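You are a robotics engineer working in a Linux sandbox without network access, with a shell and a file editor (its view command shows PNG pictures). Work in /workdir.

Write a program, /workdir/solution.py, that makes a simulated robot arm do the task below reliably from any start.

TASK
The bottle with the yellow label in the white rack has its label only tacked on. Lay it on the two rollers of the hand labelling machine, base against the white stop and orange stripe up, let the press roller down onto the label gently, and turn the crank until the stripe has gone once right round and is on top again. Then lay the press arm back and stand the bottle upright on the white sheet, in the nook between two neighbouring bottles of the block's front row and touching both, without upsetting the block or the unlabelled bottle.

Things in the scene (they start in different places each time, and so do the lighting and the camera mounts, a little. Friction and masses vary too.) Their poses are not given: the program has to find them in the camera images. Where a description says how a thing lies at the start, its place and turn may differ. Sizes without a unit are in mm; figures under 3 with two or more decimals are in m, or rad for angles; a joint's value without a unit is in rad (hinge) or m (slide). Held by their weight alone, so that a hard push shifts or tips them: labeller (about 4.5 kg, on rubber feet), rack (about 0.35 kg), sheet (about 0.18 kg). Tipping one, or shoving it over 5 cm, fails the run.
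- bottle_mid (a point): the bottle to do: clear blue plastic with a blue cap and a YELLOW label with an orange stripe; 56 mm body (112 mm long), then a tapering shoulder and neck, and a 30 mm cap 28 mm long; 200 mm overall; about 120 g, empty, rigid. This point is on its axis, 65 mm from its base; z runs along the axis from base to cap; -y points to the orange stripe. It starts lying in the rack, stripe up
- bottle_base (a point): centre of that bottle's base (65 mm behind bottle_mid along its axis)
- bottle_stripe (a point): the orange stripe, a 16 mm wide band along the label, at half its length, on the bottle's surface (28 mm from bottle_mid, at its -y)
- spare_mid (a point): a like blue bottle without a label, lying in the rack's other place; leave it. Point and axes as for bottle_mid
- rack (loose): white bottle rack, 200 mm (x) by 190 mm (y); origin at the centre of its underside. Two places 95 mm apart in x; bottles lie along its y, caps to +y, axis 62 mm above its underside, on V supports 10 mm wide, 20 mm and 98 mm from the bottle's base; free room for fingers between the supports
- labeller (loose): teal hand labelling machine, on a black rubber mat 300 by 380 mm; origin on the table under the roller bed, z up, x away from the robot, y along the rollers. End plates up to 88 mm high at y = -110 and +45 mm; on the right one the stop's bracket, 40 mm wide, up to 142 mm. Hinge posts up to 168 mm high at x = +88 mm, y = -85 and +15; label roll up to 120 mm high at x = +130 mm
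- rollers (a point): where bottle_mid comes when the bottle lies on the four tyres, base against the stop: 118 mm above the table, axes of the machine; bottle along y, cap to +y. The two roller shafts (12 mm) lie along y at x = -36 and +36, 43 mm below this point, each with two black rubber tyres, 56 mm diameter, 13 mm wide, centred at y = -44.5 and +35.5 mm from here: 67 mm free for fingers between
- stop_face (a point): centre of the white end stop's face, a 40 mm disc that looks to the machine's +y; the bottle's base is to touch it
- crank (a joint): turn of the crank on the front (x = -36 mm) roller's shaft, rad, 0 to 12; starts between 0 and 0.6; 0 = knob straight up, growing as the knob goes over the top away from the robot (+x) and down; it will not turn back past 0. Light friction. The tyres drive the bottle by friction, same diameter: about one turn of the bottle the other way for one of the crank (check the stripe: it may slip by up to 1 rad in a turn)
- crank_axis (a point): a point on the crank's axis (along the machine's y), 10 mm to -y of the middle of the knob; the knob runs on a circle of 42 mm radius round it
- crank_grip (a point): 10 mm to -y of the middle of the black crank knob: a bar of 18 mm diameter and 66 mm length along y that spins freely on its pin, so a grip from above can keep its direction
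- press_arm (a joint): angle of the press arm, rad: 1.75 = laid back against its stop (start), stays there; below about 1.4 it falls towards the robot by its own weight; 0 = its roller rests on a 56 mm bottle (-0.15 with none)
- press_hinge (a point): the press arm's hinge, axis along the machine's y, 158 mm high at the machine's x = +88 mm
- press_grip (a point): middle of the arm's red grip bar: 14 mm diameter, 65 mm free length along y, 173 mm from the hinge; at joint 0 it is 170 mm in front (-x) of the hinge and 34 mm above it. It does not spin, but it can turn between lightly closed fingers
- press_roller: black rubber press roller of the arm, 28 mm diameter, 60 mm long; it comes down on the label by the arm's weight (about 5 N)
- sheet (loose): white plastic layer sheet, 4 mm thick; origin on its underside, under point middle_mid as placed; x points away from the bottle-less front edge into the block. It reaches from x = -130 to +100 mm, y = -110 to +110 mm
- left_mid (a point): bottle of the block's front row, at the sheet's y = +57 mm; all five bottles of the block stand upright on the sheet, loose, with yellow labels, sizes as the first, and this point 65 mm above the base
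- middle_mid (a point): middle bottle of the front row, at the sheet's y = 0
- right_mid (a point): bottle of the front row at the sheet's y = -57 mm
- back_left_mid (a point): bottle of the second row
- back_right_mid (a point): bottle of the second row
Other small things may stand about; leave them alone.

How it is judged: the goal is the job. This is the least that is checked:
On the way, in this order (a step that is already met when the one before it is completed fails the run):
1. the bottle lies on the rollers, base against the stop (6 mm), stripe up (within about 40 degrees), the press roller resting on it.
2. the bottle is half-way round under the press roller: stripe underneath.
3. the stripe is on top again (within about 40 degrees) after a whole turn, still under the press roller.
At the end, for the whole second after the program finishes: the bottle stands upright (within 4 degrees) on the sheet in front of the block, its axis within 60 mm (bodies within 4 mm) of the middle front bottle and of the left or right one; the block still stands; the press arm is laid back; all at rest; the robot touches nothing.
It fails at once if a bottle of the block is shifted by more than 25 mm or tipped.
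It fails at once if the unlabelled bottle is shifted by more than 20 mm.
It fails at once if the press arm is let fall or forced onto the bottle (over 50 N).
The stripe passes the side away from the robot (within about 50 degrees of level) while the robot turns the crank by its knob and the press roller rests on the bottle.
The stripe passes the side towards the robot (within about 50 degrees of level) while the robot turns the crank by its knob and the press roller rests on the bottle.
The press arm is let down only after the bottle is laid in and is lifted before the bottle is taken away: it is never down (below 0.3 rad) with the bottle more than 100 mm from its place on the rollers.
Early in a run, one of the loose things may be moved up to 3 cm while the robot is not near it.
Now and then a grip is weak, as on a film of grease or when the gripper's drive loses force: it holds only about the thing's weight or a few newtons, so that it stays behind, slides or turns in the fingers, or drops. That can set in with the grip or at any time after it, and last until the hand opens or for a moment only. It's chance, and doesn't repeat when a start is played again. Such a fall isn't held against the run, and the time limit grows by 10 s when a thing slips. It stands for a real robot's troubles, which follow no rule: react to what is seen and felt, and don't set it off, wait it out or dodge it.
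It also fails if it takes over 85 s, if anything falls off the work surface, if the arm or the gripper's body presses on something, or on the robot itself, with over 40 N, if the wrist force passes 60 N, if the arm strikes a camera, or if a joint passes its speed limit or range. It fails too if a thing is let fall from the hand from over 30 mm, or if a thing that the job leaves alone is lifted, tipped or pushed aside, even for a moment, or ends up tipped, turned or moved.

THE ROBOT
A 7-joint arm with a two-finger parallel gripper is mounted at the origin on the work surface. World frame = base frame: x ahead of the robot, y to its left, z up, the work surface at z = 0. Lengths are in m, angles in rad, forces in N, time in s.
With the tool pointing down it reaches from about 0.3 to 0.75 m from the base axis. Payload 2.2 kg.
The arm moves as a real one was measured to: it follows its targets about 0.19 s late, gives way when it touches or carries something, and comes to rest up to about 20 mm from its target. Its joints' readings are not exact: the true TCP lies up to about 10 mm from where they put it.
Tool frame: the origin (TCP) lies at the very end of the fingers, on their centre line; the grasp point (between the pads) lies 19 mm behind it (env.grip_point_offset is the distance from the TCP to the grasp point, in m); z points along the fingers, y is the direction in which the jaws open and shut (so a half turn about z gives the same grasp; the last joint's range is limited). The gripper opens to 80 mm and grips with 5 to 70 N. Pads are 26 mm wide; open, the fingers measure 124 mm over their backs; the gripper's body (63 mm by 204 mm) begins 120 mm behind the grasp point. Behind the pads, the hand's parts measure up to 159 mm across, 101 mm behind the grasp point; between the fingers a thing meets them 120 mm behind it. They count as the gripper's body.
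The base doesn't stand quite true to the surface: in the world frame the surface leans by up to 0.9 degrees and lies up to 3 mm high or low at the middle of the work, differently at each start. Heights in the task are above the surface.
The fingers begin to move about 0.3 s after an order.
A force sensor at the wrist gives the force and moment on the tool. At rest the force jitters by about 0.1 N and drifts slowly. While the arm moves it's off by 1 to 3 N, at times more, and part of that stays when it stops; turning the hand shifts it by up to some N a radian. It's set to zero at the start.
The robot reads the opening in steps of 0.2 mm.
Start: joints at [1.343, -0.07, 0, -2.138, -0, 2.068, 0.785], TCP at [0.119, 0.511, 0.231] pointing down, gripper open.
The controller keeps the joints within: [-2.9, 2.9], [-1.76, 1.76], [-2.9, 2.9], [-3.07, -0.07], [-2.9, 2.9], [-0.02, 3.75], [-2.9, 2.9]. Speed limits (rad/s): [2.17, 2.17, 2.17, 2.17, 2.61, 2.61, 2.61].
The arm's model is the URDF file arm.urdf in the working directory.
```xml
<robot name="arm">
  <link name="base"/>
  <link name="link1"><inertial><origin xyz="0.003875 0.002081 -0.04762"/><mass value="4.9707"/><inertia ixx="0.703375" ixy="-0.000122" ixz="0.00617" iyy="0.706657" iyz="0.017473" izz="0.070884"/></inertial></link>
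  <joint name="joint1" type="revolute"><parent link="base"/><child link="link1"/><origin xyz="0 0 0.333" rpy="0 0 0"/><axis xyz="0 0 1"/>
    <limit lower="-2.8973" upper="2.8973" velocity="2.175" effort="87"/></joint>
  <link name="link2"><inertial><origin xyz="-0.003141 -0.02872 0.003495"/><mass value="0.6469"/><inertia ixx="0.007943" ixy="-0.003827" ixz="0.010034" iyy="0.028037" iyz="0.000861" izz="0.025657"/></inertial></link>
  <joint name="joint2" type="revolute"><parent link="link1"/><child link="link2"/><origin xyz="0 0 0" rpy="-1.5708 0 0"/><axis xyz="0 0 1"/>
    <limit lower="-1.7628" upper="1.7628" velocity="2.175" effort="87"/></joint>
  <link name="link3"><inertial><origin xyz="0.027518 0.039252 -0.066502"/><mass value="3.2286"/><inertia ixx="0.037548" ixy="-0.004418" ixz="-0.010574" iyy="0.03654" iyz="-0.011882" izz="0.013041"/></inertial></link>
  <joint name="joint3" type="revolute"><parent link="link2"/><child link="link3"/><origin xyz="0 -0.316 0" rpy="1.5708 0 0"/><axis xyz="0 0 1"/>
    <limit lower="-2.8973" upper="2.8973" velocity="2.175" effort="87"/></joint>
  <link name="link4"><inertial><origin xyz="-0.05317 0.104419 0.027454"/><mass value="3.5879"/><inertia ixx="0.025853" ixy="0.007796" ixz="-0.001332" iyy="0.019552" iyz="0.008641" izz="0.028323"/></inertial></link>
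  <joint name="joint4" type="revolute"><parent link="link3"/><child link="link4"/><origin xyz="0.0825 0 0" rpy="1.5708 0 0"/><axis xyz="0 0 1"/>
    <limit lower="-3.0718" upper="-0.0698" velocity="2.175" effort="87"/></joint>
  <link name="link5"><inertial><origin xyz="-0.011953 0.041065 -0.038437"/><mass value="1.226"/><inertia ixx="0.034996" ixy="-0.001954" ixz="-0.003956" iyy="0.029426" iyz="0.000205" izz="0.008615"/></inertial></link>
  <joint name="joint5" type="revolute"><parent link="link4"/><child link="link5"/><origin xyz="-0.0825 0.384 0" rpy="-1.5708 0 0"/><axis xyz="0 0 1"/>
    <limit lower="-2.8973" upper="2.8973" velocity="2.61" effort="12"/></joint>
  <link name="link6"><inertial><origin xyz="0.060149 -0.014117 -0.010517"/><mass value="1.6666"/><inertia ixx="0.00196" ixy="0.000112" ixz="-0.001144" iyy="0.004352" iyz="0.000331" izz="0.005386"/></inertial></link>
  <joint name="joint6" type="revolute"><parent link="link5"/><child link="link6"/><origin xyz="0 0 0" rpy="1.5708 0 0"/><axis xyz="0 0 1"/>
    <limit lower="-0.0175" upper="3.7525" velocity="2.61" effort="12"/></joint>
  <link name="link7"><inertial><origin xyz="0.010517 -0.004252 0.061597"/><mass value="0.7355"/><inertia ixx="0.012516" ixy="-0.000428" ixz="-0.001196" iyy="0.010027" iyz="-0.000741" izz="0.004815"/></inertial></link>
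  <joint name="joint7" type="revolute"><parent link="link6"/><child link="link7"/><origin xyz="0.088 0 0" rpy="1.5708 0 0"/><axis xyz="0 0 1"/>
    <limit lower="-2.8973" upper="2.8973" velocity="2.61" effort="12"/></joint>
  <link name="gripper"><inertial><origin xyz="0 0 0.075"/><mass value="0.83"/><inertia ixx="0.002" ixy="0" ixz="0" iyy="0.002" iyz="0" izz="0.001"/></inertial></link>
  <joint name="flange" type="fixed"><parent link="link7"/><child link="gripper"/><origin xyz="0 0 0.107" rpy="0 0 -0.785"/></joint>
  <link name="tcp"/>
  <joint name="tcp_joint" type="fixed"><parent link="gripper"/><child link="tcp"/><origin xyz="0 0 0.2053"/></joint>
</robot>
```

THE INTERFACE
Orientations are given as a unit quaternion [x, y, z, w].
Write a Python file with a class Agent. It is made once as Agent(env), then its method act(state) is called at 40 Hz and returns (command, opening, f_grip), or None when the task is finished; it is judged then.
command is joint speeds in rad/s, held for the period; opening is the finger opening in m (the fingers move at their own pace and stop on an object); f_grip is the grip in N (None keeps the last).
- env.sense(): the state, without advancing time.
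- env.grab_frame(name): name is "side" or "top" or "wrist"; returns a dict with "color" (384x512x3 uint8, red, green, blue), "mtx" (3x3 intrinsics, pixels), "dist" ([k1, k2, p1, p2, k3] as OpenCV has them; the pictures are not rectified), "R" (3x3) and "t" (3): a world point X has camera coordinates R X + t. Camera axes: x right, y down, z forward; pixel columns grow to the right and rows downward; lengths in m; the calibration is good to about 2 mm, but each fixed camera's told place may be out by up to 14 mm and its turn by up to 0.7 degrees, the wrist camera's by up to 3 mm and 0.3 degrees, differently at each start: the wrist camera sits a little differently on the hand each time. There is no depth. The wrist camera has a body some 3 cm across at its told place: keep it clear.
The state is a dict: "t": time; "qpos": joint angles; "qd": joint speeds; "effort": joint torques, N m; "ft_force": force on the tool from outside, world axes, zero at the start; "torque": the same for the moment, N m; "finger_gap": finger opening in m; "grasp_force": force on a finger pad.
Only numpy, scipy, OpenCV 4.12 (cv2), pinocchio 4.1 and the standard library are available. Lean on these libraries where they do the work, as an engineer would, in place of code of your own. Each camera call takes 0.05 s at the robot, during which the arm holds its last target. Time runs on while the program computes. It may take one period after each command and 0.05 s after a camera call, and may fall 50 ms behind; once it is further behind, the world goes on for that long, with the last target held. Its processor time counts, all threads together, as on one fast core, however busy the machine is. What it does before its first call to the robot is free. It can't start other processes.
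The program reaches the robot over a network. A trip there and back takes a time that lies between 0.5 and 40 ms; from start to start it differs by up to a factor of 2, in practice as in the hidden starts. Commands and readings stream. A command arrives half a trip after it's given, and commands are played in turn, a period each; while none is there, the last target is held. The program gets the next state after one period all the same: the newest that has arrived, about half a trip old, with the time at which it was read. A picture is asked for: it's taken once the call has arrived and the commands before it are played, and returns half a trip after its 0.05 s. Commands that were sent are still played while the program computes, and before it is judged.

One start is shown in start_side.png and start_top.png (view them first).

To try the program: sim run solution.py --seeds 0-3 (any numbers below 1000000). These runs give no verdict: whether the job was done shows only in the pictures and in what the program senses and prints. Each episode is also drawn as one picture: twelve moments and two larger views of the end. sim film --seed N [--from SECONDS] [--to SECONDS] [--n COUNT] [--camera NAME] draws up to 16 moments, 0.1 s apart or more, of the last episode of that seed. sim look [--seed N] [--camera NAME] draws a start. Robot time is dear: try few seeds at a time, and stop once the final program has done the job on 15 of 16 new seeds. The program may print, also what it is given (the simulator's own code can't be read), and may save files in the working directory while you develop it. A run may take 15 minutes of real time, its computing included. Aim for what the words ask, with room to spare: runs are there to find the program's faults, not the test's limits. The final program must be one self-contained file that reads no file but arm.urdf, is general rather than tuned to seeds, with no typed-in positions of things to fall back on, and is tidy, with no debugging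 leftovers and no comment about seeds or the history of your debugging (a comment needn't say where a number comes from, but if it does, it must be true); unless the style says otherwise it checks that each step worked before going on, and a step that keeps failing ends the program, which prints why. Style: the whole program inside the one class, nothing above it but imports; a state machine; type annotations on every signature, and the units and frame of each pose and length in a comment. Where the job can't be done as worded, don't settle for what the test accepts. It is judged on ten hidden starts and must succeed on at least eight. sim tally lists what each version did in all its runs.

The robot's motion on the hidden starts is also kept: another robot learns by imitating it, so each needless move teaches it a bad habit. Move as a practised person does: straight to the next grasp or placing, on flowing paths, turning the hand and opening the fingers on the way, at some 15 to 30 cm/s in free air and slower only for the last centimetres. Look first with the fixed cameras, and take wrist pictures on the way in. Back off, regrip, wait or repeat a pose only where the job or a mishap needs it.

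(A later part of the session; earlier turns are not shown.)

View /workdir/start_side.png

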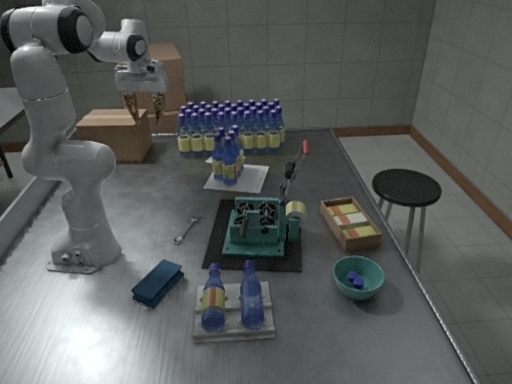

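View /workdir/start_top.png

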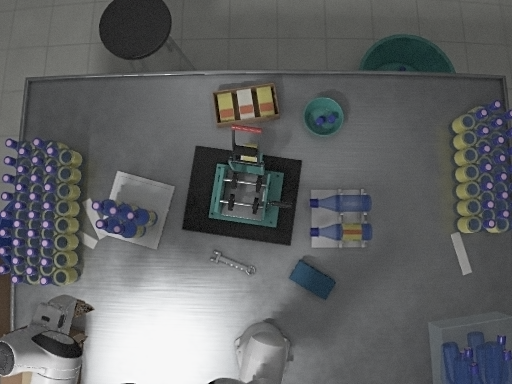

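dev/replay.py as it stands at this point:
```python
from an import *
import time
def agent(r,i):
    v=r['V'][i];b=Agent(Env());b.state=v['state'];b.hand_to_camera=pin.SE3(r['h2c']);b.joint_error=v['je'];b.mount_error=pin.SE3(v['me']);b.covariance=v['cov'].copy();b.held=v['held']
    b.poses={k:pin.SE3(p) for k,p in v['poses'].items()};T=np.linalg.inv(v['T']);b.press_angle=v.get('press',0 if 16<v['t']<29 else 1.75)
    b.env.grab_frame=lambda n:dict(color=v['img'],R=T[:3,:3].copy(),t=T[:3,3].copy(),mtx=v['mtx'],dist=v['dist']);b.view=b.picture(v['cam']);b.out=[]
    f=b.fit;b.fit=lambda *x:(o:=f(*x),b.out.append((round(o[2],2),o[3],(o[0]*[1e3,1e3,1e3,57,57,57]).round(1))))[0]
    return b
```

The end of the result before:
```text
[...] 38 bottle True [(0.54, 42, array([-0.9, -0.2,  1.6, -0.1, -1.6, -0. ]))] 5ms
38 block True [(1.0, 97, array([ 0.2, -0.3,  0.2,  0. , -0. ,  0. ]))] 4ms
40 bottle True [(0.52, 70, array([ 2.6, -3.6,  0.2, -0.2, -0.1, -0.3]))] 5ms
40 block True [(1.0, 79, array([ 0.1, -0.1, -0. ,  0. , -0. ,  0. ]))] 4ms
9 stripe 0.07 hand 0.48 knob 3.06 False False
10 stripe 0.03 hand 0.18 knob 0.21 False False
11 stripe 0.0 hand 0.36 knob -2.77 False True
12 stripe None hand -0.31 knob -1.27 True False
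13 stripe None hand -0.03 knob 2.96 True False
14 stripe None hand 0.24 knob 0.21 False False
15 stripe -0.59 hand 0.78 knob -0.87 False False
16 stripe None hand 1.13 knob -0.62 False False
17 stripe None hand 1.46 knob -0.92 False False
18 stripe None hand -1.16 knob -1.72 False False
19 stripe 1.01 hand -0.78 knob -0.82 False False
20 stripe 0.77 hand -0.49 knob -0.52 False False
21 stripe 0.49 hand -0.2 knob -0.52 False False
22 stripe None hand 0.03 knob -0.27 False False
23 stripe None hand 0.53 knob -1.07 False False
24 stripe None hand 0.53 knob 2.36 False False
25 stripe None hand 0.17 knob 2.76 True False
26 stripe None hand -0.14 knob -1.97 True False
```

```bash
cd /workdir/dev; python3 - <<'E'
from replay import *
r=R(0)
def score(b,ang,mode):
    view=b.wrist_view(b.view);pose=b.poses["machine"]*b.shift(*b.CRANK_AXIS)*b.turn("y",ang)
    # area based: points on knob axis and crank arm should not be teal; beyond should be
    pts=np.vstack([np.c_[np.zeros(12),np.linspace(-.02,.042,12),np.full(12,.042)],np.c_[np.zeros(12),np.full(12,.05),np.linspace(0,.044,12)]])
    px=b.project(view,pose,pts);c=b.sample(view,px);teal=(c[:,1]-c[:,0])/(c[:,1]+c[:,0]+10);vis=b.visible(view,px)
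    points,normals,mixes=b.outline(b.shapes["crank"],pose,view,3.0);pixels=b.project(view,pose,points)
    drop=b.sample(view,pixels-2.5*normals)-b.sample(view,pixels+2.5*normals);con=np.clip(np.sum(drop*mixes,axis=1),-15,25)*b.visible(view,pixels)
    return con.sum()/100,con.mean(),-(teal*vis).mean()*100
import itertools
ims=[]
for i in (10,13,14,25,15,16,17,18,19,20,21,23):
    b=agent(r,i);b.shapes['crank'].append(b.Part('not teal',np.array(list(itertools.product((-.005,.005),(.047,.052),(0,.044))))))
    A=np.arange(-3.14,3.14,.05);S=np.array([score(b,x,0) for x in A]);x,_,z=b.poses['machine'].actInv(b.hand().translation)-b.CRANK_AXIS
    print(i,round(np.arctan2(x,z),2),A[S.argmax(0)].round(2),A[(S[:,1]+S[:,2]).argmax()].round(2))
    view=b.wrist_view(b.view);im=cv2.resize((255*(view.image/255)**.6).astype(np.uint8),None,fx=2,fy=2);pose=b.poses["machine"]*b.shift(*b.CRANK_AXIS)*b.turn("y",A[(S[:,1]+S[:,2]).argmax()])
    for p in b.shapes['crank']: cv2.polylines(im,[cv2.convexHull((b.project(view,pose,p.corners)*2).astype(np.int32))],True,(255,0,0))
    ims.append(im[200:,200:660])
save('a',grid(ims,4))
E
```

View /workdir/pics/a.png

```text
10 0.18 [ 0.21  0.21 -2.19] 0.21
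13 -0.03 [0.21 2.96 2.86] 2.96
14 0.24 [ 0.21  0.21 -3.14] 0.21
25 0.17 [0.51 0.51 2.71] 2.76
15 0.78 [-0.89  0.46  0.61] 0.76
16 1.13 [1.11 1.11 0.96] 1.11
17 1.46 [1.51 1.51 1.26] 1.46
18 -1.16 [-0.74 -0.74 -0.99] -1.04
19 -0.78 [-0.84 -0.84 -0.64] -0.74
20 -0.49 [-0.49 -0.49 -0.54] -0.49
21 -0.2 [-0.19 -0.19 -2.39] -0.24
23 0.53 [0.51 0.51 2.71] 0.51
```

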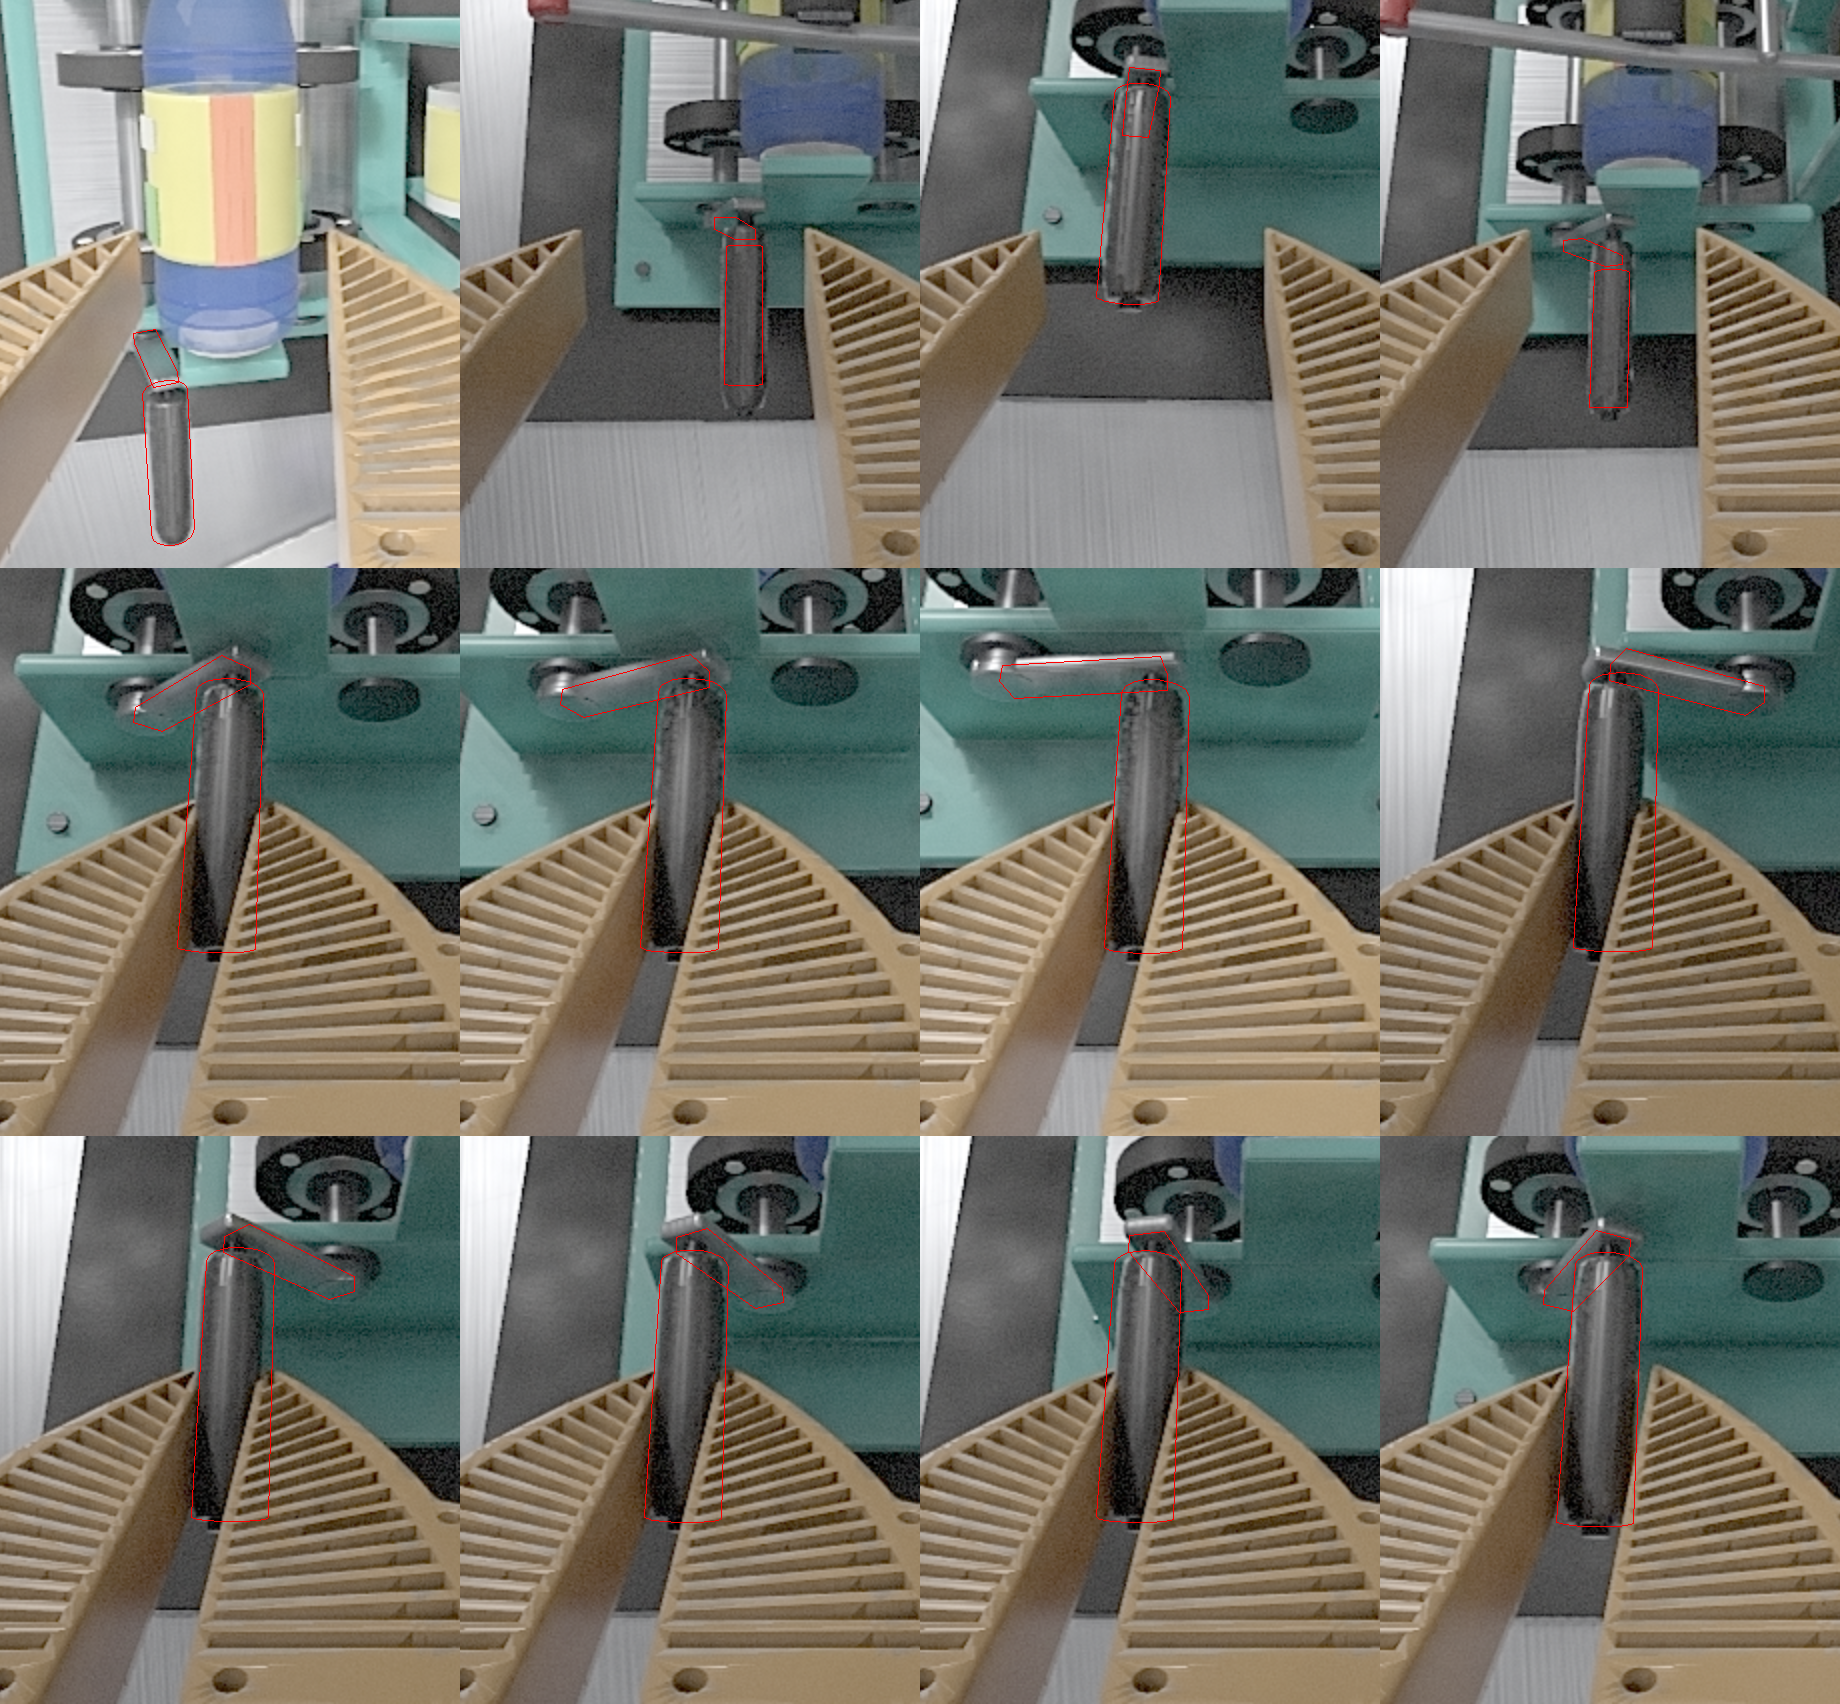

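```bash
cd /workdir && ls -la . dev data | head -100 && wc -l solution.py && sed -n 1,520p solution.py
```

```text
.:
total 632
drwxr-xr-x  5 agent agent   4096 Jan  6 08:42 .
drwxr-xr-x 23 root  root    4096 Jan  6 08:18 ..
-rw-r--r--  1 agent agent   3568 Jan  1  1970 arm.urdf
drwxr-xr-x  2 agent agent   4096 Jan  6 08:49 data
drwxr-xr-x  2 agent agent   4096 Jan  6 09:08 dev
drwxr-xr-x  2 agent agent   4096 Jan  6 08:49 pics
-rw-r--r--  1 agent agent  73942 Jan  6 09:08 solution.py
-rw-r--r--  1 agent agent 261955 Jan  1  1970 start_side.png
-rw-r--r--  1 agent agent 279544 Jan  1  1970 start_top.png

data:
total 102936
drwxr-xr-x 2 agent agent     4096 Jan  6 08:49 .
drwxr-xr-x 5 agent agent     4096 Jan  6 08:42 ..
-rw-r--r-- 1 agent agent 11804537 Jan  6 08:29 W.pkl
-rw-r--r-- 1 agent agent    11951 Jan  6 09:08 layouts0.pkl
-rw-r--r-- 1 agent agent 14749775 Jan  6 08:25 probe.pkl
-rw-r--r-- 1 agent agent 36257600 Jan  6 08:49 r0.pkl
-rw-r--r-- 1 agent agent  1771323 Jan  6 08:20 s0.pkl
-rw-r--r-- 1 agent agent  1771323 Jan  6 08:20 s1.pkl
-rw-r--r-- 1 agent agent  1771323 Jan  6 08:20 s10.pkl
-rw-r--r-- 1 agent agent  1771323 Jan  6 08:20 s11.pkl
-rw-r--r-- 1 agent agent  1771323 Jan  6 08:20 s12.pkl
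-rw-r--r-- 1 agent agent  1771323 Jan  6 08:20 s13.pkl
-rw-r--r-- 1 agent agent  1771323 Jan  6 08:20 s14.pkl
-rw-r--r-- 1 agent agent  1771323 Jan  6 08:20 s15.pkl
-rw-r--r-- 1 agent agent  1771323 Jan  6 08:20 s16.pkl
-rw-r--r-- 1 agent agent  1771323 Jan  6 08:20 s17.pkl
-rw-r--r-- 1 agent agent  1771323 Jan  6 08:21 s18.pkl
-rw-r--r-- 1 agent agent  1771323 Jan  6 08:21 s19.pkl
-rw-r--r-- 1 agent agent  1771323 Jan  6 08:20 s2.pkl
-rw-r--r-- 1 agent agent  1771323 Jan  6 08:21 s20.pkl
-rw-r--r-- 1 agent agent  1771323 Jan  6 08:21 s21.pkl
-rw-r--r-- 1 agent agent  1771323 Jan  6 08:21 s22.pkl
-rw-r--r-- 1 agent agent  1771323 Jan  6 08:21 s23.pkl
-rw-r--r-- 1 agent agent  1771323 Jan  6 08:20 s3.pkl
-rw-r--r-- 1 agent agent  1771323 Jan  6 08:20 s4.pkl
-rw-r--r-- 1 agent agent  1771323 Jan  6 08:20 s5.pkl
-rw-r--r-- 1 agent agent  1771323 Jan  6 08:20 s6.pkl
-rw-r--r-- 1 agent agent  1771323 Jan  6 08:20 s7.pkl
-rw-r--r-- 1 agent agent  1771323 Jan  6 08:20 s8.pkl
-rw-r--r-- 1 agent agent  1771323 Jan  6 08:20 s9.pkl
-rw-r--r-- 1 agent agent      326 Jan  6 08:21 tags.json

dev:
total 180
drwxr-xr-x 2 agent agent  4096 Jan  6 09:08 .
drwxr-xr-x 5 agent agent  4096 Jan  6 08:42 ..
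-rw-r--r-- 1 agent agent   491 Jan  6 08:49 all.log
-rw-r--r-- 1 agent agent  2239 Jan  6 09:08 an.py
-rw-r--r-- 1 agent agent  6810 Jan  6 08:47 fake.py
-rw-r--r-- 1 agent agent  5705 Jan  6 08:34 fit0.py
-rw-r--r-- 1 agent agent  3864 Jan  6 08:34 fit1.py
-rwxr-xr-x 1 agent agent   496 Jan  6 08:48 go.sh
-rw-r--r-- 1 agent agent  3885 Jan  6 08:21 grab.log
-rw-r--r-- 1 agent agent   361 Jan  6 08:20 grab.py
-rw-r--r-- 1 agent agent  1482 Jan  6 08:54 id2.py
-rw-r--r-- 1 agent agent  1365 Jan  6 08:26 ident.py
-rw-r--r-- 1 agent agent   491 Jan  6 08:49 last.log
-rw-r--r-- 1 agent agent 47272 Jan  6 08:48 logged.py
-rw-r--r-- 1 agent agent  2730 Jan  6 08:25 probe.py
-rw-r--r-- 1 agent agent   646 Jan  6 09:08 replay.py
-rw-r--r-- 1 agent agent  1485 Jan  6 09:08 t_survey.py
-rw-r--r-- 1 agent agent  1496 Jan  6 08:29 tri.py
-rw-r--r-- 1 agent agent  2623 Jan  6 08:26 u.py
-rw-r--r-- 1 agent agent 45615 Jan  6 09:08 v1.py
-rw-r--r-- 1 agent agent  1677 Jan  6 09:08 wrap.py
1261 solution.py
import itertools
from collections import Counter, deque
from typing import Any, Callable, Generator, Iterator, NamedTuple, Sequence

import cv2
import numpy as np
import pinocchio as pin
from scipy.linalg import block_diag
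from scipy.sparse.csgraph import connected_components


class Agent:
    """Labels a bottle on the hand labelling machine and stands it in the block.

    The job is a state machine (see `run`). The top camera finds the things. Their outlines are
    then fitted to wrist pictures on the way in, and a Kalman filter turns the fits into the
    things' poses and a calibration of the joint readings and the camera's mount.

    Units: m, rad, N and s, unless a comment says mm or px. Frames:
      world    the robot's base.
      hand     the tool frame, moved to the grasp point: z along the fingers, y across the jaws.
      machine  the labeller's: on the table, z up, x away from the robot, y along the rollers.
      bottle   at bottle_mid: y along the axis to the cap, z to the stripe.
      block    on the table under the middle front bottle: z up, x into the block.
    """

    Motion = Iterator[None]               # yields once per control period
    State = Generator[None, None, str]    # a motion that returns the name of the next state

    class Mishap(Exception):
        """A step went wrong; the argument says how."""

    class View(NamedTuple):
        """A picture with its camera."""
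        image: np.ndarray     # red, green, blue
        camera: pin.SE3       # m, the camera in the frame that the things' poses are given in
        mtx: np.ndarray       # px
        dist: np.ndarray
        hidden: np.ndarray    # non-zero where something else covers the view

    class Part(NamedTuple):
        """A convex piece of a thing, of one colour."""
        colour: str
        corners: np.ndarray                            # m, the thing's frame
        facing: Sequence[float] | None = None          # of a flat mark, which shows on one side only

    # The state that deals with a mishap in each state.
    REMEDIES = {"survey": "survey", "pick": "recover", "load": "recover", "align": "align",
                "lower_press": "find_press", "crank": "crank", "raise_press": "find_press",
                "fetch": "recover", "stand": "recover", "check": "recover", "regrip": "recover",
                "set_down": "recover", "find_press": "find_press", "recover": "scan_table",
                "scan_table": "scan_table"}
    MAX_TRIES = 4

    # The arm's impedance controller and joint friction, identified from its torque readings.
    PERIOD = 0.025                                                 # s
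    DELAY = 0.10                                                   # s, command to torque
    JOINT_STIFFNESS = np.diag([40.0, 30, 50, 25, 35, 25, 10])      # N m/rad
    JOINT_DAMPING = np.diag([4.5, 6, 5, 5, 3, 2, 1])               # N m s/rad
    FLANGE_STIFFNESS = np.diag([400.0, 400, 400, 15, 15, 15])      # N/m, N m/rad
    FLANGE_DAMPING = np.diag([37.0, 37, 37, 2, 2, 2])              # N s/m, N m s/rad
    FRICTION = np.array([0.6, 1.0, 0.75, 0.7, 0.85, 0.7, 0.33])    # N m
    EXTRA_WEIGHT, BOTTLE_WEIGHT = 1.5, 1.2                         # N, beyond the arm's model
    SMOOTHING = np.hanning(20)[1:-1] / np.hanning(20).sum()        # weights of the last periods

    FAST, BRISK, SLOW, CREEP = 0.29, 0.17, 0.08, 0.025    # m/s: from free air down to contact
    TURN_RATE, CRANK_RATE = 0.9, 1.7                      # rad/s, of the hand and of the crank

    # The bottle: m, bottle frame.
    RADIUS, BASE_Y, CAP_Y, CAP_WIDTH = 0.028, -0.065, 0.121, 0.030
    BODY_GRIP_Y = 0.003      # between the rack's supports, and between the tyres
    RACK_HEIGHT = 0.062      # m, of the bottle's axis above the table

    # The machine: m, machine frame.
    ROLLERS = np.array([0.0, -0.035, 0.118])
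    HINGE = np.array([0.088, -0.035, 0.158])
    BAR_FROM_HINGE = np.array([-0.170, 0.0, 0.034])    # with the press arm at 0
    CRANK_AXIS = np.array([-0.036, -0.172, 0.075])
    CRANK_RADIUS, BAR_WIDTH, KNOB_WIDTH = 0.042, 0.014, 0.018
    PRESS_BACK, CRANK_LIMIT = 1.75, 11.9               # rad

    # The block: m, block frame. Front row (left, middle, right), then the second row.
    BLOCK = np.array([[0, 0.057], [0, 0], [0, -0.057], [0.05, 0.0285], [0.05, -0.0285]])
    SHEET_TOP, CAP_TOP = 0.004, 0.204

    # The hand's slant, rad. Rolled towards the robot, its body clears the raised press roller.
    # Leant away from the machine at the crank, its camera sees the label. Leant over the cap,
    # it can stand the bottle up and still point 45 degrees down.
    ROLL, CRANK_LEAN, CAP_LEAN = np.radians([11.0, -34.0, 45.0])

    # Mixes of red, green and blue in which a part is brighter than what surrounds it.
    COLOURS = {"teal": (-1, 0.8, 0.2), "dark": (-0.33, -0.33, -0.33), "light": (0.8, 0, 0),
               "yellow": (0.5, 0.5, -1), "red": (1, -1, 0), "blue": (-0.5, -0.5, 1),
               "not teal": (1, -1.2, -0.2)}

    # Rows of the Kalman filter: errors of the joint readings, of the wrist camera's mount
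    # (camera frame) and of the things' poses (m, then rad, along the axes the pose is given in).
    ROWS = {"joints": slice(0, 7), "mount": slice(7, 13), "machine": slice(13, 19),
            "bottle": slice(19, 25), "block": slice(25, 31)}
    MOVED = (0.022, 0.022, 0.004, 0.008, 0.008, 0.06)    # m, rad: spread of a thing that may have moved

    def __init__(self, env: Any) -> None:
        cv2.setNumThreads(1)
        self.env = env
        self.model = pin.buildModelFromUrdf("arm.urdf")
        self.data = self.model.createData()
        self.flange = self.model.getFrameId("gripper")
        frames = self.model.frames
        self.flange_to_hand = (frames[self.flange].placement.inverse()    # m, flange frame
                               * frames[self.model.getFrameId("tcp")].placement
                               * self.shift(z=-env.grip_point_offset))
        self.caps = self.BLOCK.copy()            # m, block frame: where its bottles stand now
        self.shapes = self.build_shapes()

        self.poses: dict[str, pin.SE3] = {}      # m, world; the bottle's in the hand frame while held
        self.joint_error = np.zeros(7)           # rad, true angle minus reading
        self.mount_error = pin.SE3.Identity()    # m, true wrist camera in the told one's frame
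        self.top_error = pin.SE3.Identity()      # m, world: takes the told top camera to the true one
        self.covariance = np.diag(np.r_[[0.01] * 7, [0.0012] * 3, [0.002] * 3, np.ones(18)] ** 2)
        self.seen: Counter[str] = Counter()      # sightings in the present state

        self.held = False                        # the bottle is in the hand
        self.labelled = False                    # it has had its turn under the press roller
        self.press_angle = self.PRESS_BACK       # rad
        self.crank_angle, self.crank_doubt = 0.3, 0.35    # rad: estimate, and how far it may be out
        self.crank_end: float | None = None      # rad, crank angle that will bring the stripe on top
        self.stripe_seen = False                 # on its way up, in this turn

        self.opening, self.grip = 0.08, 20.0     # m, N
        self.grasped_gap: float | None = None    # m, while the fingers ought to hold something
        self.yielding = False                    # the machine guides the hand: do not fight it
        self.forces: deque[np.ndarray] = deque(maxlen=16)    # N, world
        self.guard_from = 0.0                    # s, when to start watching for collisions
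        self.job: Agent.Motion | None = None

    def act(self, state: dict[str, Any]) -> tuple[np.ndarray, float, float] | None:
        self.state = state
        self.forces.append(state["ft_force"])
        if self.job is None:
            self.start()
            self.job = self.run()
        try:
            next(self.job)
        except StopIteration:
            return None
        return self.servo(), self.opening, self.grip

    def run(self) -> Motion:
        """Runs the states: each returns the next one's name, and a mishap leads to its remedy.
        Without mishaps: survey, pick, load, lower_press, crank, raise_press, fetch, stand, check."""
        mishaps: Counter[str] = Counter()
        name = "survey"
        while name != "done":
            print(f"{self.state['t']:5.1f} s  {name}")
            self.seen.clear()
            try:
                name = yield from getattr(self, name)()
            except self.Mishap as mishap:
                print(f"{self.state['t']:5.1f} s  {name}: {mishap}")
                mishaps[name] += 1
                if mishaps[name] >= self.MAX_TRIES:
                    print(f"Giving up, {name} keeps failing: {mishap}")
                    return
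                self.goal, self.guard_from = self.hand(), self.state["t"] + 1.0
                self.grasped_gap, self.yielding = None, False
                name = self.REMEDIES[name]
        print(f"{self.state['t']:5.1f} s  done")

    # ------------------------------------------------------------------ states of the job

    def survey(self) -> State:
        """Finds the machine, the block and the bottle with the top camera."""
        view = self.picture("top")
        found = {"machine": self.find_machine(view), "block": self.find_block(view),
                 "bottle": self.find_bottle(view, [self.RACK_HEIGHT])}
        yield
        for name, pose in found.items():
            if pose is None:
                raise self.Mishap(f"the {name} is not in the top picture")
            self.assume(name, pose, self.MOVED)
        self.assume("bottle", found["bottle"], [0.022, 0.022, 0.006, 0.012, 0.15, 0.08])
        return "pick"

    def pick(self) -> State:
        """Takes the lying bottle by its body."""
        def grasp() -> pin.SE3:
            """World frame; straight down if the bottle lies on the table."""
            bottle = self.level(self.poses["bottle"])
            pose = bottle * self.slant([0, self.BODY_GRIP_Y, 0], self.ROLL * (bottle.translation[2] > 0.045))
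            twist = self.twist(pose)
            return self.nudged(pose, np.r_[np.zeros(5), np.clip(twist, -2.7, 2.7) - twist])

        start = self.goal
        self.opening = 0.072 if self.poses["bottle"].translation[2] > 0.045 else 0.08
        yield from self.move(lambda: self.arc(start, grasp() * self.shift(z=-0.06), 0.33), self.FAST,
                             look=["bottle"], at=[0.85, 0.93, 1.0])
        self.confirm("bottle")
        yield from self.move(lambda: [grasp()], self.SLOW, look=["bottle"], at=[0.4])
        yield from self.take_bottle(2 * self.RADIUS, 40.0)
        return "load"

    def load(self) -> State:
        """Lays the bottle on the rollers, base against the stop."""
        def laid(y: float, z: float) -> pin.SE3:
            """The hand (world) with the bottle this far (m, machine frame) from its place. If the
            bottle has tipped in the fingers, the hand leans to level it as far as there is room."""
            excess = self.pivot() - np.clip(self.pivot(), -0.85, 0.8)
            return (self.poses["machine"] * self.shift(*self.ROLLERS + [0, y, z]) * self.turn("y", -self.ROLL)
                    * self.turn("x", -excess) * self.gripped().inverse())

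        yield from self.back_out(0.04)
        start = self.goal
        yield from self.move(lambda: self.arc(start, laid(0.012, 0.05), 0.28, 0.1), self.FAST,
                             look=["bottle", "machine"], at=[0.08, 0.6, 0.8, 1.0])
        self.confirm("machine")
        yield from self.move(lambda: [laid(0.007, 0.003)], self.SLOW, look=["bottle", "machine"], at=[0.5])
< truncated lines 287-317 >
...e_press(self) -> State:
        """Lays the press arm back against its stop."""
        yield from self.take_bar()
        yield from self.follow(lambda share: self.at_bar(1.6 * share), self.BRISK)
        yield from self.follow(lambda share: self.at_bar(1.6 + (self.PRESS_BACK - 1.6) * share), 0.06)
        yield from self.release(0.05)
        self.press_angle = self.PRESS_BACK
        yield from self.back_out(0.045)
        self.look(["machine"])
        if not self.press_is_at(self.PRESS_BACK):
            raise self.Mishap("the press arm is not seen at its stop")
        return "fetch"

    def fetch(self) -> State:
        """Takes the bottle from the rollers by its cap."""
        def grasp(roll: float) -> pin.SE3:
            """World frame."""
            return self.level(self.poses["bottle"]) * self.slant([0, self.CAP_Y, 0], roll, self.CAP_LEAN)

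        def camera_room(roll: float) -> float:
            """From the wrist camera to the nearest bottle of the block, m, as far as it matters."""
            camera = self.poses["block"].actInv((grasp(roll) * self.hand_to_camera).translation)
            return min(0.07, np.linalg.norm(self.caps - camera[:2], axis=1).min())

        def route() -> list[pin.SE3]:
            above = self.raised(grasp(roll), 0.05)
            aside = self.shift(*self.poses["machine"].rotation @ [-0.03, 0.1, 0.02]) * start
            return [aside, self.raised(above, 0.14), above]

        self.assume("bottle", self.poses["machine"] * self.shift(*self.ROLLERS),
                    [0.001, 0.005, 0.001, 0.005, 0.2, 0.005], "machine")
        start, roll = self.goal, max([0.0, -0.2, -0.4, -0.6, 0.3], key=camera_room)
        self.opening = 0.056
        yield from self.move(route, self.FAST, look=["machine", "bottle"], at=[0.75, 1.0])
        self.confirm("bottle")
        yield from self.move(lambda: [grasp(roll)], self.SLOW, look=["bottle"], at=[0.4])
        yield from self.take_bottle(self.CAP_WIDTH, 65.0)
        return "stand"

    def stand(self) -> State:
        """Slides the upright bottle into the nook until the soft arm leans on both neighbours.
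        Its base leads a little, so that no gap opens when it rights itself."""
        def stood(x: float, z: float) -> pin.SE3:
            """The bottle (world) this far (m, block frame) from its place."""
            return self.upright(self.nook() + [x, 0], z, -0.015)

        watch = {"carry": True, "look": ["bottle", "block"]}
        if self.in_world("bottle").rotation[2, 1] < 0.9:
            yield from self.carry_upright(lambda: stood(-0.035, 0.03))
            self.confirm("block")
            yield from self.move(lambda: [stood(-0.026, 0.005), stood(-0.01, 0.003)], 0.06, at=[0.5, 1.0], **watch)
        else:
            start = self.goal * self.gripped()
            yield from self.move(lambda: [self.raised(start, 0.008), stood(-0.012, 0.006), stood(-0.005, 0.003)],
                                 0.06, at=[0.5, 1.0], **watch)
        yield from self.move(lambda: [stood(0.005, 0.003), stood(0.005, 0.003), stood(0.004, -0.001)],
                             self.CREEP, carry=True)
        yield from self.leave_bottle(0.044, "block", [0.004, 0.004, 0.001, 0.003, 0.003, 0.1])
        return "check"

    def check(self) -> State:
        """Withdraws, and measures the gaps to the two neighbours from the caps."""
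        yield from self.back_out(0.065)
        yield from self.wait(0.45)
        self.confirm("block")
        view, block = self.wrist_view(self.view), self.poses["block"]
        own = self.find_cap(view, block.actInv(self.poses["bottle"].translation)[:2], 0.025)
        caps = [self.find_cap(view, cap, 0.015) for cap in self.caps]
        if own is None:
            raise self.Mishap("the bottle does not stand where it was put")
        if any(cap is None for cap in caps[:3]):
            raise self.Mishap("a bottle of the block's front row is not seen standing")
        self.caps[:3] = caps[:3]
        self.shapes = self.build_shapes()
        self.assume("bottle", self.upright(own), [0.001, 0.001, 0.001, 0.002, 0.002, 0.3], "block")
        gaps = np.linalg.norm(self.caps[self.neighbours()] - own, axis=1) - 2 * self.RADIUS
        print(f"{self.state['t']:5.1f} s  gaps to the neighbours: {gaps[0] * 1000:.1f} and {gaps[1] * 1000:.1f} mm")
        if gaps.max() > 0.0025:
            raise self.Mishap("the bottle does not touch both neighbours")
        return "done"

    # ------------------------------------------------------------------ states after a mishap

    def align(self) -> State:
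        """Turns the stripe up before the press comes down, for a bottle that has rolled."""
        yield from self.turn_stripe_up(0.0)
        yield from self.back_out(0.045)
        self.assume("bottle", self.level(self.poses["bottle"]), [0.001, 0.004, 0.001, 0.005, 0.2, 0.005], "machine")
        return "lower_press"

    def find_press(self) -> State:
        """Sees which way the press arm has fallen, and goes on from there."""
        def above() -> list[pin.SE3]:
            return [self.poses["machine"] * self.slant(self.HINGE + [-0.06, 0, 0.21], self.ROLL)]

        self.opening = 0.05
        for step in (self.back_out(0.05), self.move(above, self.FAST)):
            yield from step
            yield from self.wait(0.4)
            self.look(["machine"])
            if self.press_is_at(0.0):
                self.press_angle = 0.0
                return "raise_press" if self.labelled else "crank"
            if self.press_is_at(self.PRESS_BACK):
                self.press_angle = self.PRESS_BACK
                return "fetch" if self.labelled else "lower_press"
        raise self.Mishap("the press arm is neither on the bottle nor laid back")

    def recover(self) -> State:
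        """Puts the bottle down if it is still in the hand, then finds it again with the wrist camera."""
        if self.held:
            yield from self.wait(0.5)
        if self.held and self.state["finger_gap"] > 0.008:
            if not self.near_origin():
                return "set_down" if self.state["finger_gap"] < 0.04 else "load"
            yield from self.move(lambda: [self.origin], self.SLOW)
            yield from self.release(self.state["finger_gap"] + 0.02)
        last = self.in_world("bottle")
        self.held, self.poses["bottle"] = False, last
        self.opening = max(self.opening, 0.05)

        for attempt in range(12):
            if attempt == 0 and self.goal.translation[2] < 0.23:
                start = self.goal
                yield from self.move(lambda: [self.raised(start, max(0.05, 0.2 - start.translation[2]))], self.BRISK)
            yield from self.wait(0.35)
            self.look(["machine", "block"])
            view = self.wrist_view(self.view)
            place = self.find_cap(view, self.poses["block"].actInv(last.translation)[:2], 0.03)
            if place is not None and np.linalg.norm(self.caps - place, axis=1).min() > 0.04:
                self.assume("bottle", self.upright(place), [0.003, 0.003, 0.001, 0.002, 0.002, 0.3], "block")
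                return "regrip"
            pose = self.find_bottle(view, [self.RADIUS, self.RACK_HEIGHT, 0.09, self.ROLLERS[2]], 0.25)
            if pose is None:
                raise self.Mishap("the bottle is not in the wrist picture")
            at_rest = np.linalg.norm(pose.translation - last.translation) < 0.003
            self.poses["bottle"] = last = pose
            if at_rest:
                stripe = self.stripe_angle(view)
                rolled = self.level(pose) * self.turn("y", np.pi if stripe is None else stripe)
                self.assume("bottle", rolled, [0.004, 0.004, 0.006, 0.05, 0.05, 0.05])
                local = self.poses["machine"].inverse() * pose
                on_rollers = np.abs(local.translation - self.ROLLERS).max() < 0.012 and local.rotation[1, 1] > 0.99
                return "fetch" if self.labelled and on_rollers else "pick"
        raise self.Mishap("the bottle does not come to rest")

    def scan_table(self) -> State:
        """Draws the arm out of the top camera's way, finds the fallen bottle and goes over it."""
        start = self.goal
        bearing = np.arctan2(start.translation[1], start.translation[0])
        back = self.turn("z", bearing) * self.slant([0.3, 0, 0.4], 0.0)
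        pose = self.find_bottle(self.picture("top"), [0.05])
        if pose is None:
            yield from self.move(lambda: [self.raised(start, max(0.0, 0.45 - start.translation[2])), back], self.FAST)
            yield from self.wait(0.5)
            pose = self.find_bottle(self.picture("top"), [0.05])
        if pose is None:
            raise self.Mishap("the bottle is not in the top picture")
        start = self.goal
        over = self.turn("z", np.arctan2(pose.translation[1], pose.translation[0]))
        over = over * self.slant([np.linalg.norm(pose.translation[:2]), -0.08, 0.27], 0.0)
        self.opening = 0.08
        yield from self.move(lambda: self.arc(start, over, 0.4), self.FAST)
        self.poses["bottle"] = pose
        return "recover"

    def set_down(self) -> State:
        """Stands a bottle that has swung in the fingers on the free part of the sheet."""
        def stood(z: float) -> pin.SE3:
            """The bottle (world) this high (m) above its place."""
            return self.upright(self.nook() + [-0.045, 0], z)

        self.grasped_gap, self.grip_pivot = self.state["finger_gap"], None
        self.look(["bottle"])
        yield from self.carry_upright(lambda: stood(0.04))
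        yield from self.move(lambda: [stood(0.012)], self.SLOW, carry=True, look=["bottle", "block"], at=[1.0])
        yield from self.touch_down(lambda share: stood(0.012 - 0.025 * share) * self.gripped().inverse(), 2.0)
        yield from self.leave_bottle(0.05, "block", [0.01, 0.01, 0.001, 0.003, 0.003, 0.1])
        return "recover"

    def regrip(self) -> State:
        """Takes the standing bottle by its cap."""
        def grasp() -> pin.SE3:
            """World frame."""
            place = self.poses["block"].actInv(self.poses["bottle"].translation)[:2]
            return self.upright(place) * self.slant([0, self.CAP_Y, 0], 0.0, self.CAP_LEAN)

        def route() -> list[pin.SE3]:
            behind = grasp() * self.shift(z=-0.045)
            room = 0.1 * np.linalg.norm(pin.log3(start.rotation.T @ behind.rotation))    # m, to turn in
            return [self.raised(start, room), self.raised(behind, room), behind]

        start = self.goal
        self.opening = 0.046
        yield from self.move(route, self.BRISK, look=["block", "bottle"], at=[1.0])
        yield from self.move(lambda: [grasp()], self.SLOW, look=["block", "bottle"], at=[0.4])
        yield from self.take_bottle(self.CAP_WIDTH, 65.0)
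        return "stand" if self.labelled else "load"

    # ------------------------------------------------------------------ steps that states share

    def take_bar(self) -> Motion:
        """Grips the press arm's bar lightly enough for it to turn between the pads."""
        def route() -> list[pin.SE3]:
            above = self.at_bar(self.press_angle) * self.shift(z=-0.05)
            lift = max(0.0, above.translation[2] + 0.015 - start.translation[2])
            return [self.raised(start, lift), above * self.shift(z=-0.06), above]

        start = self.goal
        self.opening = 0.05
        yield from self.move(route, self.FAST, look=["machine"], at=[0.6])
        yield from self.move(lambda: [self.at_bar(self.press_angle)], self.SLOW, look=["machine"], at=[0.3])
        if not self.press_is_at(self.press_angle):
            raise self.Mishap("the press arm's bar is not where it should be")
        yield from self.close(self.BAR_WIDTH, 12.0)
        self.yielding = True

    def turn_stripe_up(self, expected: float) -> Motion:
        """Grips the knob and turns until the pictures put the stripe on top. It is `expected` (rad)
        to take that much, and the turn goes on for as long as the stripe has not come into view."""
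        def route() -> list[pin.SE3]:
            above = self.at_knob(self.crank_angle) * self.shift(z=-0.05)
            reach = np.linalg.norm(above.translation - start.translation)
            return [self.raised(start, 0.2 * reach), self.raised(above * self.shift(z=-0.2 * reach), 0.3 * reach), above]

        self.opening = 0.06
        yield from self.back_out(0.04)
        start = self.goal
        yield from self.move(route, self.FAST, look=["machine"], at=[0.45])
        if not self.press_is_at(self.press_angle, unless_hidden=True):
            raise self.Mishap("the press arm is not where it was left")
        if self.crank_doubt > 0.5:
            yield from self.wait(0.4)
        self.look(["machine"])
        self.crank_angle = self.find_knob()
        yield from self.move(lambda: [self.at_knob(self.crank_angle)], self.SLOW)
        self.crank_doubt = np.pi
        yield from self.close(self.KNOB_WIDTH, 25.0, meanwhile=self.resurvey)

        self.yielding = True
        lead, limit = self.crank_angle, min(self.CRANK_LIMIT, self.crank_angle + 2 * np.pi + 2.2)    # rad
        if self.crank_end is None:
            self.crank_end, self.stripe_seen = lead + expected, False
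        next_look, arrived = 0.0, 0
        while arrived < 12:
            to_go = self.crank_end - self.crank_angle
            if to_go < 1.3 and self.state["t"] >= next_look and (to_go > 0.45 or not self.stripe_seen):
                self.watch_stripe()
                next_look = self.state["t"] + 0.3
            if self.crank_end > limit + 1.2:
                raise self.Mishap("the stripe does not come round")
            rate = self.CRANK_RATE if to_go > 1.3 or expected == 0.0 else 0.7 * self.CRANK_RATE
            lead += np.clip(min(self.crank_end, limit) - lead, 0.0, rate * self.PERIOD)
            arrived = arrived + 1 if lead >= min(self.crank_end, limit) - 1e-6 else 0
            self.goal = self.at_knob(lead)
            yield from self.tick()
            x, _, z = self.poses["machine"].actInv(self.hand().translation) - self.CRANK_AXIS
            self.crank_angle = lead + self.wrap(np.arctan2(x, z) - lead)
        self.watch_stripe()
        if self.crank_end - self.crank_angle > 0.45:
            raise self.Mishap("the stripe is not on top yet")
        yield from self.release(0.06, 0.0)
        self.crank_end, self.crank_doubt = None, 0.35
        yield from self.back_out(0.045)

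    def watch_stripe(self) -> None:
        """Corrects the end of the turn. The wrist camera sees the label only while the knob is high."""
        if np.cos(self.crank_angle) > 0.4:
            view = self.wrist_view(self.picture("wrist"))
        else:
            view = self.picture("top")
        stripe = self.stripe_angle(view)
        if stripe is not None and (stripe > -0.5 or self.stripe_seen):
            self.crank_end, self.stripe_seen = self.crank_angle + stripe, True
```

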